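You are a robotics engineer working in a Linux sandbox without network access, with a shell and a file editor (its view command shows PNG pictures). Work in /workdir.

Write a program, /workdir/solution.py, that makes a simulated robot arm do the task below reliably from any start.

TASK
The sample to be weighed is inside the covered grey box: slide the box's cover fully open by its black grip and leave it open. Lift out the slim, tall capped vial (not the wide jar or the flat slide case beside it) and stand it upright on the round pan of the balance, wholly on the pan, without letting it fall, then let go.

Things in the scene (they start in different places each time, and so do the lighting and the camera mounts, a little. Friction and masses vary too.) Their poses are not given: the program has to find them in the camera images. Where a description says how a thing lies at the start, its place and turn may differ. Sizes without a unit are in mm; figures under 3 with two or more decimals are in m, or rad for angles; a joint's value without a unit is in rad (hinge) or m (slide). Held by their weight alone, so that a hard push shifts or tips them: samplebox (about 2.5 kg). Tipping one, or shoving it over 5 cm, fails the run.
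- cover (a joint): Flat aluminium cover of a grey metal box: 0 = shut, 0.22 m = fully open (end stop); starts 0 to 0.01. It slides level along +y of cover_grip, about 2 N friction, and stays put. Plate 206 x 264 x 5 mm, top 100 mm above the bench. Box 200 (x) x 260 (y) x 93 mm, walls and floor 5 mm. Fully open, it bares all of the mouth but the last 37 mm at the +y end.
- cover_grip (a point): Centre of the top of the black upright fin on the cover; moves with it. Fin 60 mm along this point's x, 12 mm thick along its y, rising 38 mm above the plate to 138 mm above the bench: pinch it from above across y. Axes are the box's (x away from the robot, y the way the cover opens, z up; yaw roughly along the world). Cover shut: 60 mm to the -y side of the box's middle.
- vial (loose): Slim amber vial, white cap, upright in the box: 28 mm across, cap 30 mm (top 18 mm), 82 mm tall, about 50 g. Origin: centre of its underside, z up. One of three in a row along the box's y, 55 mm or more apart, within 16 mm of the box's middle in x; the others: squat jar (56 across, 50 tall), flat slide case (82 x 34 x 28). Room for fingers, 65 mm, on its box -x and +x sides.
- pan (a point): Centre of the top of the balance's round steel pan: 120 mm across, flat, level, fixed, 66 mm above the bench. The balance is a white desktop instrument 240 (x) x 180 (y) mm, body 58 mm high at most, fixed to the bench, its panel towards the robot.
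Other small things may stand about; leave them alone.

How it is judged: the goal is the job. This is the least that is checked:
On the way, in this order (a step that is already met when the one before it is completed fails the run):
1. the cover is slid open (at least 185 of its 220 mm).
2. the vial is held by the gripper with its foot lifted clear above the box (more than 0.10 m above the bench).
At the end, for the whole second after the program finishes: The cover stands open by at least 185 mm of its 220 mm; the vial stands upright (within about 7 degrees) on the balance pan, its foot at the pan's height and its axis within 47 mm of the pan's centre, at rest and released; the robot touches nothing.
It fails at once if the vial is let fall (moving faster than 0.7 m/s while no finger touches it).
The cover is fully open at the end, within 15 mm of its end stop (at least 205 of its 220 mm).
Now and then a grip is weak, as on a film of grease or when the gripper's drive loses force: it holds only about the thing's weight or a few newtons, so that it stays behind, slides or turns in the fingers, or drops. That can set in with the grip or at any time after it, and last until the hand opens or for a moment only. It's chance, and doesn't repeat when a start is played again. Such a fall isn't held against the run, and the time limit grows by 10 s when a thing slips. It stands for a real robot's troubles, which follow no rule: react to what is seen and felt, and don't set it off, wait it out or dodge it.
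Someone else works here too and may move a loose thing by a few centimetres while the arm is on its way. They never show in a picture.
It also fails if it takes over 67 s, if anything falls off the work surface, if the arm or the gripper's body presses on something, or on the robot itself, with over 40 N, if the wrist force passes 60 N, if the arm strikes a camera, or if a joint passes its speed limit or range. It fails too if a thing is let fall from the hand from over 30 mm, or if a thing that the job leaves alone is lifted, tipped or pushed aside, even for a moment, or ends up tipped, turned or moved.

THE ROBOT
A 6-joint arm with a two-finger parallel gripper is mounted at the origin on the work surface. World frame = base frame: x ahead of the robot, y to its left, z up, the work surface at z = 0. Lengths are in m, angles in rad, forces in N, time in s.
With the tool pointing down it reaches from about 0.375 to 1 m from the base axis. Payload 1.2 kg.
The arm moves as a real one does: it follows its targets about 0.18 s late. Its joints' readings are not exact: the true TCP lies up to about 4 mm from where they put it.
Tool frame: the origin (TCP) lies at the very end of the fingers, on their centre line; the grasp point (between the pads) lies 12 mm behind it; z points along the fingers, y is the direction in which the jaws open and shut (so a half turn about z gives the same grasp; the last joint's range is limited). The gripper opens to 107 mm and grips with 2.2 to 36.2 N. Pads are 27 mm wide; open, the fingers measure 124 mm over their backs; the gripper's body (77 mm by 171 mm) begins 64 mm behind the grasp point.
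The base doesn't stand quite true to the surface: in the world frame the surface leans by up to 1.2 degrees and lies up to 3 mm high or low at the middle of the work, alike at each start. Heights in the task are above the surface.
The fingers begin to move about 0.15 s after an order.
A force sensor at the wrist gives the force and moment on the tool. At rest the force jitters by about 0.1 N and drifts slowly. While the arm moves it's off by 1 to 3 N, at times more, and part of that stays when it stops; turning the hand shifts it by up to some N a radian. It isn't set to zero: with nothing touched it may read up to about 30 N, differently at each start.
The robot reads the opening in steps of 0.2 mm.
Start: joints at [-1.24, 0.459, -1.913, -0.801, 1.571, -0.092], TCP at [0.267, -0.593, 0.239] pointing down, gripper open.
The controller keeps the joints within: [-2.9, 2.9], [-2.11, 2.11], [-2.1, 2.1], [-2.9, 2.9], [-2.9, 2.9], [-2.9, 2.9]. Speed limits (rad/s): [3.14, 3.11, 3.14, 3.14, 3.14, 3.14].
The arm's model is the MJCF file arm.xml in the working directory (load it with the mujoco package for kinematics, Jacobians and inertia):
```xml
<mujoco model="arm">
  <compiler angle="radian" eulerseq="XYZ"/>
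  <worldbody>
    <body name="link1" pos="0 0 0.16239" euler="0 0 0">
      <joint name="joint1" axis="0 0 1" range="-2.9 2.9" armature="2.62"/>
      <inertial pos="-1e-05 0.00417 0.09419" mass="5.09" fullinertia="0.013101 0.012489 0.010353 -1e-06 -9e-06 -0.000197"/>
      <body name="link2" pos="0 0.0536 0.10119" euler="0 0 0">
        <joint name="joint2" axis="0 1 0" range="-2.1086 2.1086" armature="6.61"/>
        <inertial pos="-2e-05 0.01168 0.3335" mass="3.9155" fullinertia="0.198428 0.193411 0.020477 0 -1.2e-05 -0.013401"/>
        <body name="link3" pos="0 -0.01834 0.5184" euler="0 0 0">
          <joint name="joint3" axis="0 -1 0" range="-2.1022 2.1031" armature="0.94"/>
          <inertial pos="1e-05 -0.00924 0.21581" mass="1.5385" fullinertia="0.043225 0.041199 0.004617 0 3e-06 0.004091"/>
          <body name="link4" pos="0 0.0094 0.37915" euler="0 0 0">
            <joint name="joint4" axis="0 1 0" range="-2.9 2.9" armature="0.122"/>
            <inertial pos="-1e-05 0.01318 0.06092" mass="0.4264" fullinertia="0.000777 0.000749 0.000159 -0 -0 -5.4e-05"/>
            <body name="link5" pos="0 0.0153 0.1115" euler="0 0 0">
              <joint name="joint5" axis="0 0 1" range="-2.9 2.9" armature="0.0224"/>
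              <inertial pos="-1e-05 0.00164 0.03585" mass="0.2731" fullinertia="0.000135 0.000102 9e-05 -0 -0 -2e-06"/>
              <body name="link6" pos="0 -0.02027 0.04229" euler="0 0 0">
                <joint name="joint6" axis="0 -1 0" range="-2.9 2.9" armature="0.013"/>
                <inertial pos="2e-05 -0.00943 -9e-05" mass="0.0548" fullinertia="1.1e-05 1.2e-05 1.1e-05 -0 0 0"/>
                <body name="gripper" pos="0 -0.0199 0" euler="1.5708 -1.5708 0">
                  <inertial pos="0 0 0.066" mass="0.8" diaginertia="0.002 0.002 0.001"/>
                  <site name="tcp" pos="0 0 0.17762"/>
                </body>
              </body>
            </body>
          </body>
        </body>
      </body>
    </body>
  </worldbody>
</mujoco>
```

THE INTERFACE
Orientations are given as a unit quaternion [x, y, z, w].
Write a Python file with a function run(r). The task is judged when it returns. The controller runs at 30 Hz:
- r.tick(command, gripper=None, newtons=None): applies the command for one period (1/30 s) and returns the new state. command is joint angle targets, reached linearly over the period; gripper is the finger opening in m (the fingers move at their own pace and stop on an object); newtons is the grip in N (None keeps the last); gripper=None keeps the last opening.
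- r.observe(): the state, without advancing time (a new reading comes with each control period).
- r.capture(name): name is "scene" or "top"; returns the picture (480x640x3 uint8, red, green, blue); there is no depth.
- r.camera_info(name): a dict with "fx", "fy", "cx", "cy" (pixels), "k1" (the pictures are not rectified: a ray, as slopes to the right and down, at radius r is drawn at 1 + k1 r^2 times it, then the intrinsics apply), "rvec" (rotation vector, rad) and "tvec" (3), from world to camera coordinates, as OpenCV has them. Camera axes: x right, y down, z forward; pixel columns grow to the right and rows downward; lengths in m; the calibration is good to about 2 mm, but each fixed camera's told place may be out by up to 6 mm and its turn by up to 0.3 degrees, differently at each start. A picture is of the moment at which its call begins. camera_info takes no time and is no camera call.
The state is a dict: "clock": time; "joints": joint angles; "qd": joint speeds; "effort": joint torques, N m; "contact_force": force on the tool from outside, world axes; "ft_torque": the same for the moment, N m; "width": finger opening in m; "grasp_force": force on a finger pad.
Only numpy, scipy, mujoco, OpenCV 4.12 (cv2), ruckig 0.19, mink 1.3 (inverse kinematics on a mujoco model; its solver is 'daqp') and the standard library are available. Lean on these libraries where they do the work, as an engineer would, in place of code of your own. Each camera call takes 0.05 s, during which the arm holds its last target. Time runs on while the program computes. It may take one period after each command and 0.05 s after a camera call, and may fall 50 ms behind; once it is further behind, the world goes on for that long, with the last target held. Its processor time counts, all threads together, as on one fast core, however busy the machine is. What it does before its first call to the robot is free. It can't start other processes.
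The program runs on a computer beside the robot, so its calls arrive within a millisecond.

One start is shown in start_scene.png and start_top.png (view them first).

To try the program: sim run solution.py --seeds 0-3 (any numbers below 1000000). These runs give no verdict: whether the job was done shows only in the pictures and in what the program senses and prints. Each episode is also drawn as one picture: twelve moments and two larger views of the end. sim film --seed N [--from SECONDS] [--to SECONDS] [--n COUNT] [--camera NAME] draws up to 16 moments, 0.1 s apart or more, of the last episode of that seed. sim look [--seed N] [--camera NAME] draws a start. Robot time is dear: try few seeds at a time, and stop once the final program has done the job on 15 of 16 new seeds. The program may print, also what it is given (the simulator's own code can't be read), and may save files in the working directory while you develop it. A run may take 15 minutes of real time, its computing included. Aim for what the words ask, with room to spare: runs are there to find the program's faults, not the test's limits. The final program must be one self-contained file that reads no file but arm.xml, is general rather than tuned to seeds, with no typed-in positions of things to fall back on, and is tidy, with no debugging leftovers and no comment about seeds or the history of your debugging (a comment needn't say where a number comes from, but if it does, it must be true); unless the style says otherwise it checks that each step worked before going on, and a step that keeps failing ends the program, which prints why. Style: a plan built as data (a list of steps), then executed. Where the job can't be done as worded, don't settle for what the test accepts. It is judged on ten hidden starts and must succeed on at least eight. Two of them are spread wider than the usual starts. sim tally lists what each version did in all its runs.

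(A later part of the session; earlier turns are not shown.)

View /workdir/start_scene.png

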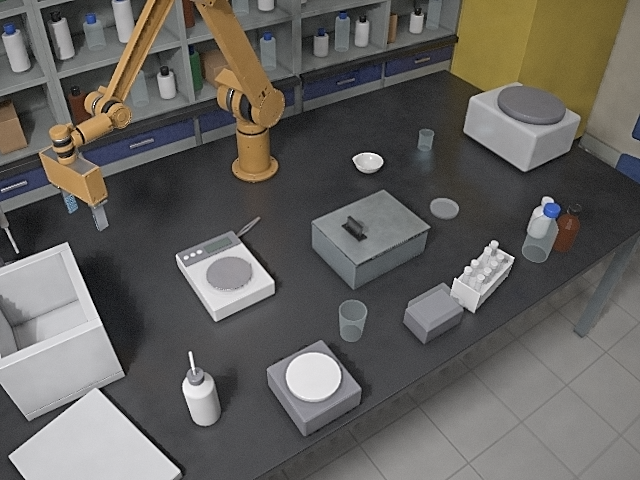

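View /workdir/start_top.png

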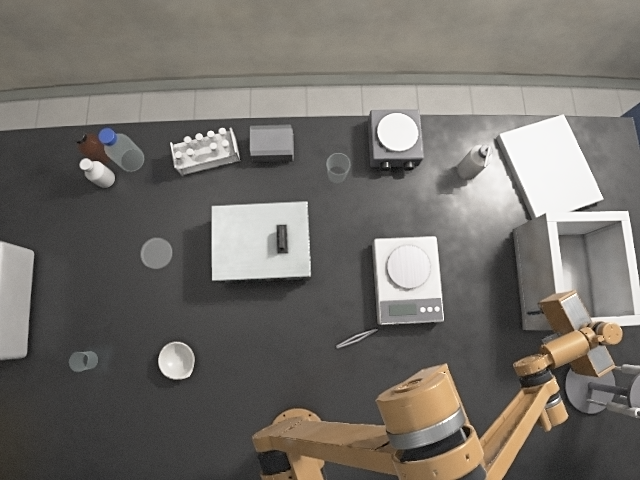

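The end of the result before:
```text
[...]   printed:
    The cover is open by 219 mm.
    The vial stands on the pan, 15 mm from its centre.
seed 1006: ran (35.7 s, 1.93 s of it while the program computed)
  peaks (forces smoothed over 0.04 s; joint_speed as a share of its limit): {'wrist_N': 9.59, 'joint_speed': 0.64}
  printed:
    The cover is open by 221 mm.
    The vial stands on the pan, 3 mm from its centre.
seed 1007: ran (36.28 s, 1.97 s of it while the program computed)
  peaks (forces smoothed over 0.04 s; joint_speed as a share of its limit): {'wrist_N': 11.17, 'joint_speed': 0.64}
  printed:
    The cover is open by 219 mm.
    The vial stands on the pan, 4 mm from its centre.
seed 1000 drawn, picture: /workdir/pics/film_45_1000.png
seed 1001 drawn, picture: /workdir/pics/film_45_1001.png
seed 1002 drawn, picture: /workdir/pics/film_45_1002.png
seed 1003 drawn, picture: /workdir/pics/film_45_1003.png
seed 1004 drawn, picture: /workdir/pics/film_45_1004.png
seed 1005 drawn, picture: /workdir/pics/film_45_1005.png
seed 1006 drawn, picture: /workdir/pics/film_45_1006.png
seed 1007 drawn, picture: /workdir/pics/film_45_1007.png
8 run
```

```bash
cd /workdir; sim run solution.py --seeds 1008-1015 | grep -v drawn; python - <<'E'
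import cv2,glob,numpy as np
for n,rg in(('a',range(1000,1008)),('b',range(1008,1016))):
    I=[cv2.resize(cv2.imread(glob.glob(f'pics/film_*_{s}.png')[0])[675:],(1000,375),interpolation=cv2.INTER_AREA) for s in rg]
    cv2.imwrite(n+'.png',np.vstack([np.hstack(I[i:i+2]) for i in range(0,8,2)]))
E
sim tally
```

View /workdir/a.png

View /workdir/b.png

```text
seed 1008: ran (35.72 s, 2.18 s of it while the program computed)
  peaks (forces smoothed over 0.04 s; joint_speed as a share of its limit): {'wrist_N': 10.91, 'joint_speed': 0.64}
  printed:
    The cover is open by 219 mm.
    The vial stands on the pan, 6 mm from its centre.
seed 1009: ran (35.5 s, 2.17 s of it while the program computed)
  peaks (forces smoothed over 0.04 s; joint_speed as a share of its limit): {'wrist_N': 9.81, 'joint_speed': 0.64}
  printed:
    The cover is open by 219 mm.
    The vial stands on the pan, 7 mm from its centre.
seed 1010: ran (34.88 s, 2.02 s of it while the program computed)
  peaks (forces smoothed over 0.04 s; joint_speed as a share of its limit): {'wrist_N': 9.6, 'joint_speed': 0.64}
  printed:
    The cover is open by 219 mm.
    The vial stands on the pan, 7 mm from its centre.
seed 1011: ran (36.24 s, 1.88 s of it while the program computed)
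  peaks (forces smoothed over 0.04 s; joint_speed as a share of its limit): {'wrist_N': 9.8, 'joint_speed': 0.64}
  printed:
    The cover is open by 219 mm.
    The vial stands on the pan, 7 mm from its centre.
seed 1012: ran (35.93 s, 2.52 s of it while the program computed)
  peaks (forces smoothed over 0.04 s; joint_speed as a share of its limit): {'wrist_N': 9.48, 'joint_speed': 0.64}
  printed:
    The cover is open by 219 mm.
    The vial stands on the pan, 6 mm from its centre.
seed 1013: ran (34.82 s, 2.05 s of it while the program computed)
  peaks (forces smoothed over 0.04 s; joint_speed as a share of its limit): {'wrist_N': 8.59, 'joint_speed': 0.64}
  printed:
    The cover is open by 220 mm.
    The vial stands on the pan, 4 mm from its centre.
seed 1014: ran (35.7 s, 1.87 s of it while the program computed)
  peaks (forces smoothed over 0.04 s; joint_speed as a share of its limit): {'wrist_N': 8.64, 'joint_speed': 0.64}
  printed:
    The cover is open by 221 mm.
    The vial stands on the pan, 4 mm from its centre.
seed 1015: ran (35.65 s, 2.12 s of it while the program computed)
  peaks (forces smoothed over 0.04 s; joint_speed as a share of its limit): {'wrist_N': 9.84, 'joint_speed': 0.64}
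  printed:
    The cover is open by 219 mm.
    The vial stands on the pan, 6 mm from its centre.
8 run
versions 1-1: 4 runs
version 2, dev.py: 4 runs, on seeds 0-3; peak wrist force 1 N, highest fall 0 mm, largest shift of a thing to be left alone 0 mm
version 3, dev.py: 3 runs, on seeds 1-3; peak wrist force 21 N, highest fall 0 mm, largest shift of a thing to be left alone 120 mm
version 4, dev.py: 4 runs, on seeds 0-3; peak wrist force 12 N, highest fall 0 mm, largest shift of a thing to be left alone 1 mm
version 5, dev.py: 3 runs, on seeds 1,5,7; peak wrist force 16 N, highest fall 117 mm, largest shift of a thing to be left alone 13 mm
version 6, dev.py: 6 runs, on seeds 10-15; peak wrist force 12 N, highest fall 0 mm, largest shift of a thing to be left alone 1 mm
version 7, dev.py: 6 runs, on seeds 14,16,19,23,28,34; peak wrist force 14 N, highest fall 0 mm, largest shift of a thing to be left alone 1 mm
version 8, drop.py: 1 runs, on seeds 5; peak wrist force 11 N, highest fall 105 mm, largest shift of a thing to be left alone 1 mm
version 9, drop.py: 2 runs, on seeds 6,8; peak wrist force 11 N, highest fall 51 mm, largest shift of a thing to be left alone 1 mm
version 10, drop.py: 2 runs, on seeds 10,13; peak wrist force 50 N, highest fall 42 mm, largest shift of a thing to be left alone 1 mm
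version 11, drop.py: 1 runs, on seeds 10; peak wrist force 8 N, highest fall 50 mm, largest shift of a thing to be left alone 1 mm
version 12, drop.py: 1 runs, on seeds 10; peak wrist force 8 N, highest fall 42 mm, largest shift of a thing to be left alone 1 mm
version 13, solution.py as it stands: 16 runs, on seeds 1000-1015; peak wrist force 12 N, highest fall 0 mm, largest shift of a thing to be left alone 8 mm
```

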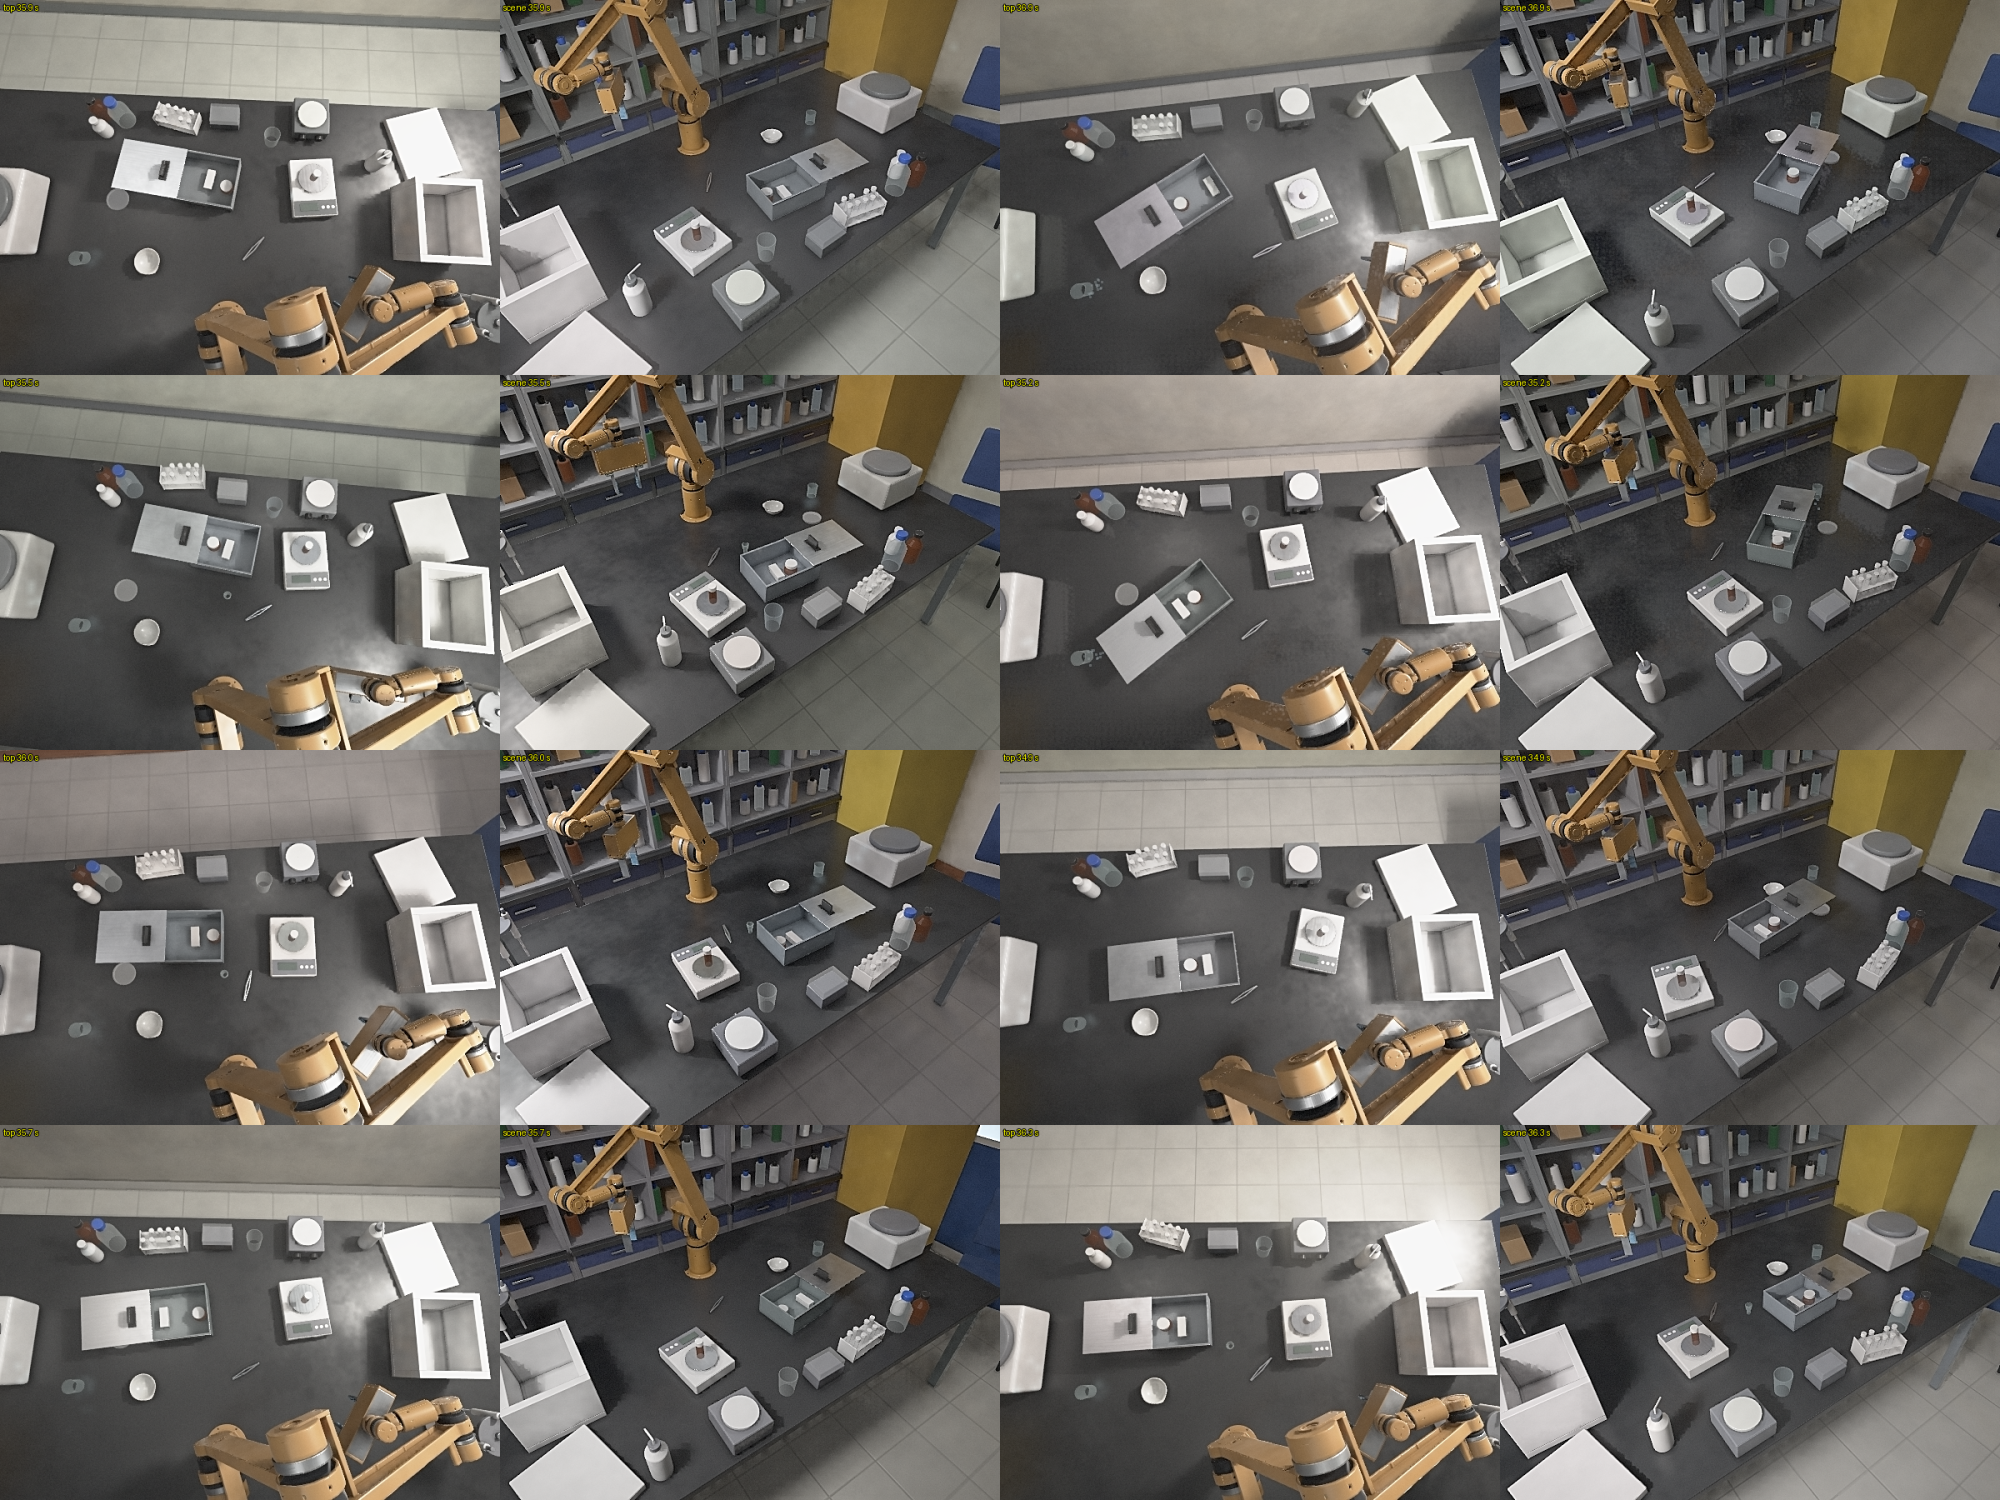

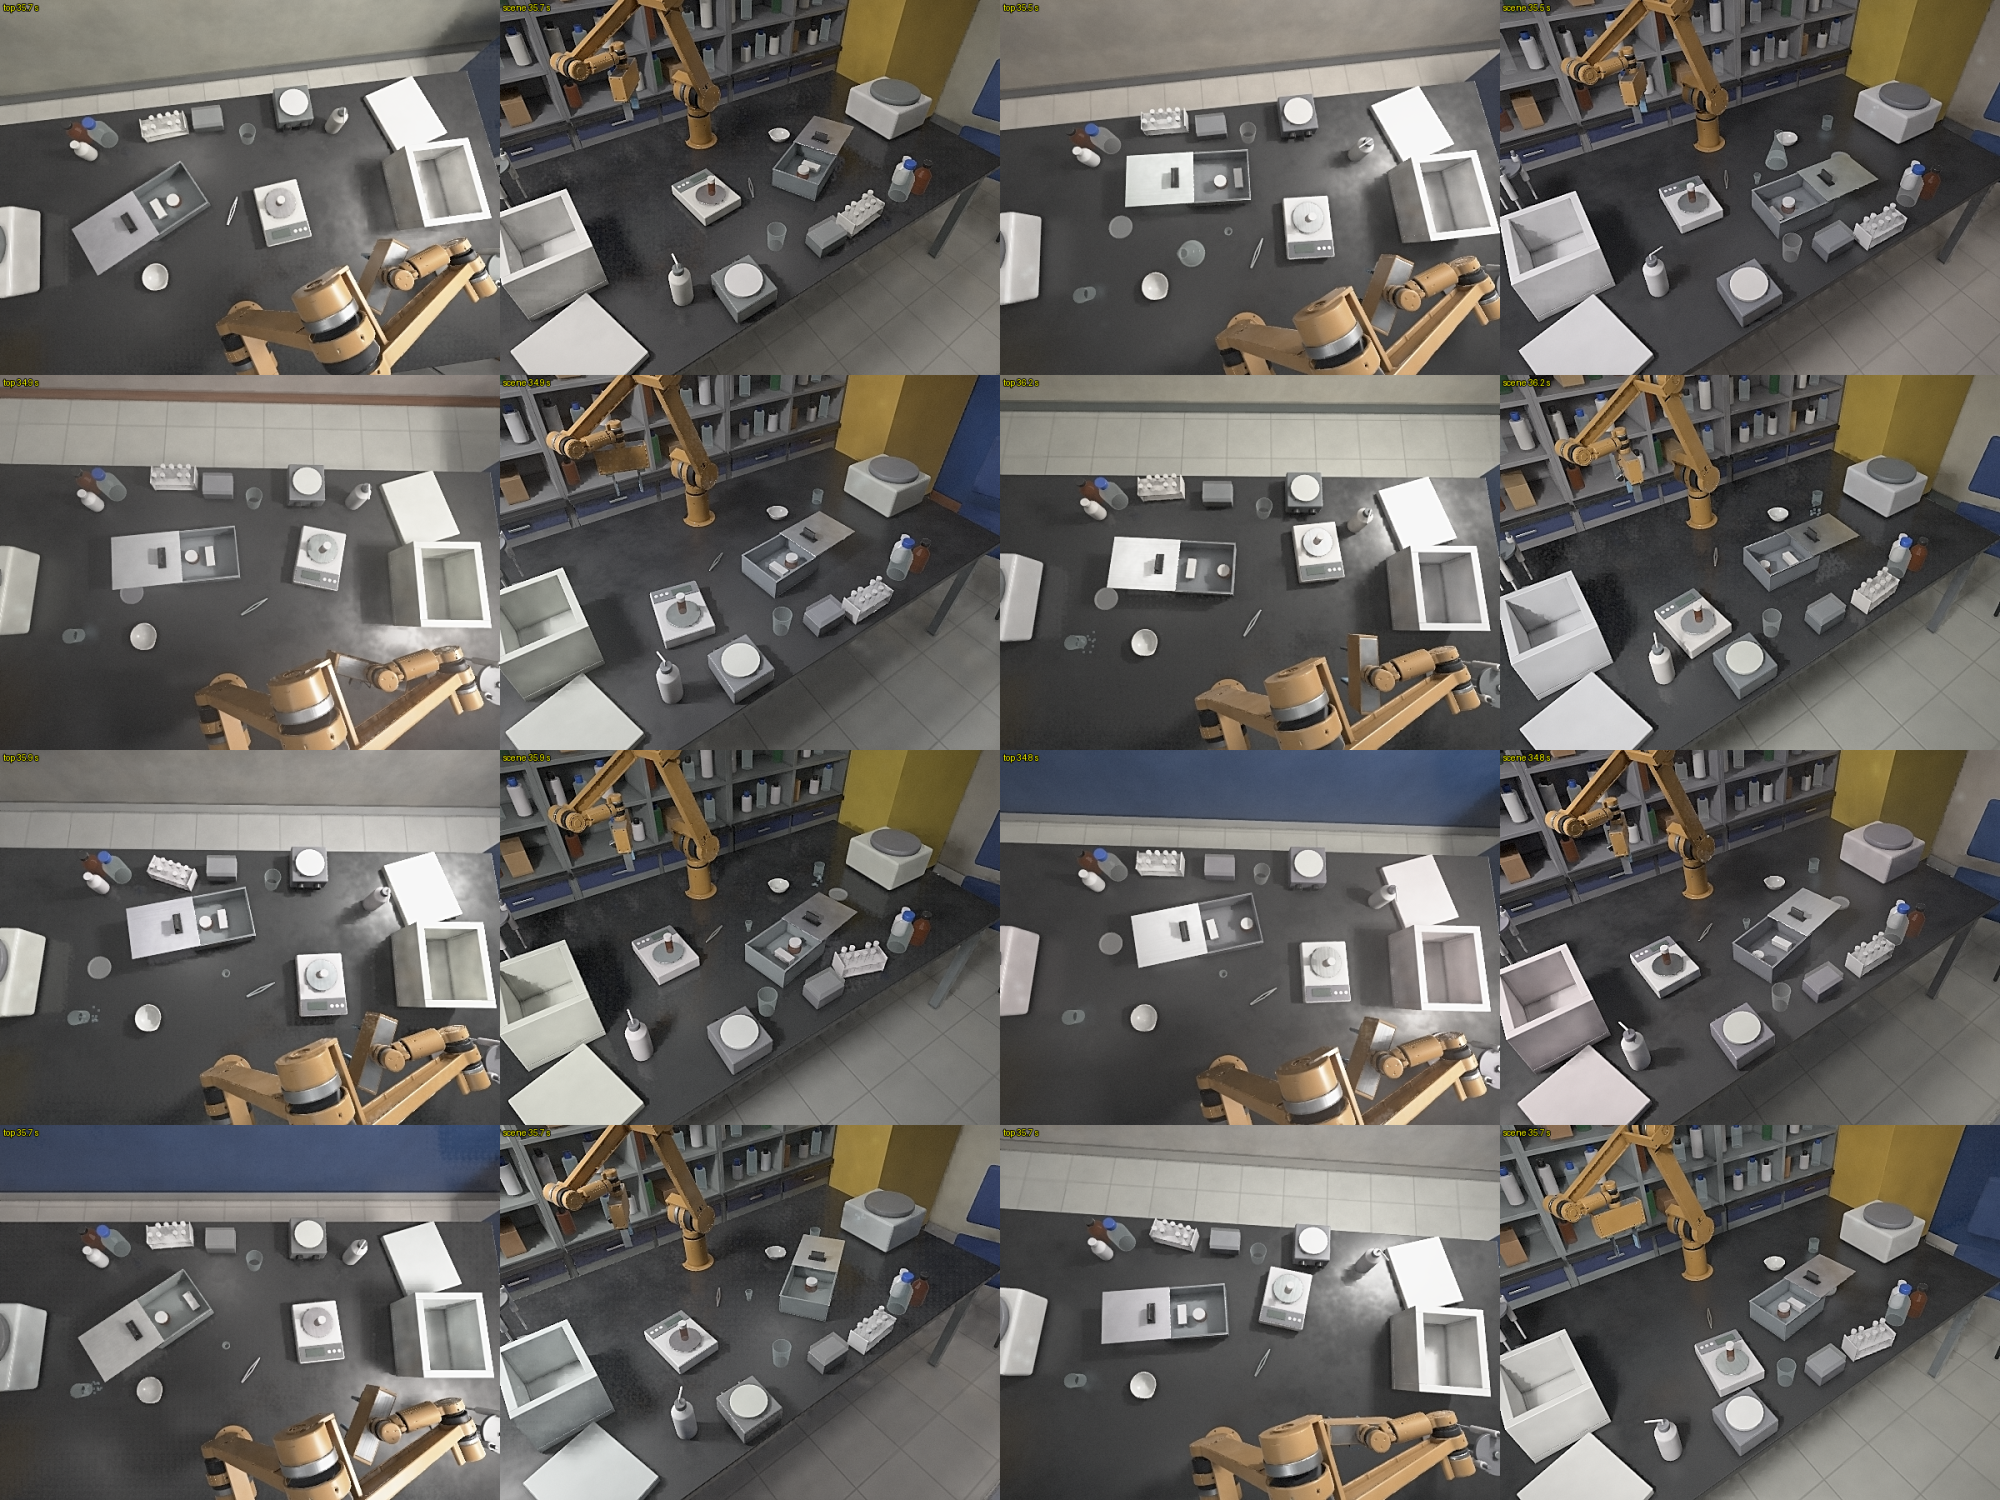

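```bash
cd /workdir; sim tally solution.py; mkdir -p fl; for s in $(seq 1000 1015); do f=$(sim film --seed $s --from 0 --to 34.7 --n 2 --camera scene | grep -o '/work.*png'); cp $f fl/s$s.png; done; python - <<'E'
import cv2,numpy as np
out=[]
for s in range(1000,1016):
    im=cv2.imread(f'fl/s{s}.png');w=im.shape[1]//2
    a,b=[cv2.GaussianBlur(x.astype('f4'),(0,0),1) for x in(im[:,:w],im[:,w:2*w])]
    d=cv2.resize(np.clip(128+2*(b-a),0,255).astype('u1'),(500,375));cv2.putText(d,str(s),(5,30),0,.7,(0,0,255),2);out.append(d)
print(im.shape);cv2.imwrite('m.png',np.vstack([np.hstack(out[i:i+4]) for i in range(0,16,4)]))
E
```

View /workdir/m.png

```text
versions 1-1: 4 runs
version 2, dev.py: 4 runs, on seeds 0-3; peak wrist force 1 N, highest fall 0 mm, largest shift of a thing to be left alone 0 mm
version 3, dev.py: 3 runs, on seeds 1-3; peak wrist force 21 N, highest fall 0 mm, largest shift of a thing to be left alone 120 mm
version 4, dev.py: 4 runs, on seeds 0-3; peak wrist force 12 N, highest fall 0 mm, largest shift of a thing to be left alone 1 mm
version 5, dev.py: 3 runs, on seeds 1,5,7; peak wrist force 16 N, highest fall 117 mm, largest shift of a thing to be left alone 13 mm
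version 6, dev.py: 6 runs, on seeds 10-15; peak wrist force 12 N, highest fall 0 mm, largest shift of a thing to be left alone 1 mm
version 7, dev.py: 6 runs, on seeds 14,16,19,23,28,34; peak wrist force 14 N, highest fall 0 mm, largest shift of a thing to be left alone 1 mm
version 8, drop.py: 1 runs, on seeds 5; peak wrist force 11 N, highest fall 105 mm, largest shift of a thing to be left alone 1 mm
version 9, drop.py: 2 runs, on seeds 6,8; peak wrist force 11 N, highest fall 51 mm, largest shift of a thing to be left alone 1 mm
version 10, drop.py: 2 runs, on seeds 10,13; peak wrist force 50 N, highest fall 42 mm, largest shift of a thing to be left alone 1 mm
version 11, drop.py: 1 runs, on seeds 10; peak wrist force 8 N, highest fall 50 mm, largest shift of a thing to be left alone 1 mm
version 12, drop.py: 1 runs, on seeds 10; peak wrist force 8 N, highest fall 42 mm, largest shift of a thing to be left alone 1 mm
version 13, solution.py as it stands: 16 runs, on seeds 1000-1015; peak wrist force 12 N, highest fall 0 mm, largest shift of a thing to be left alone 8 mm
(450, 1200, 3)
```

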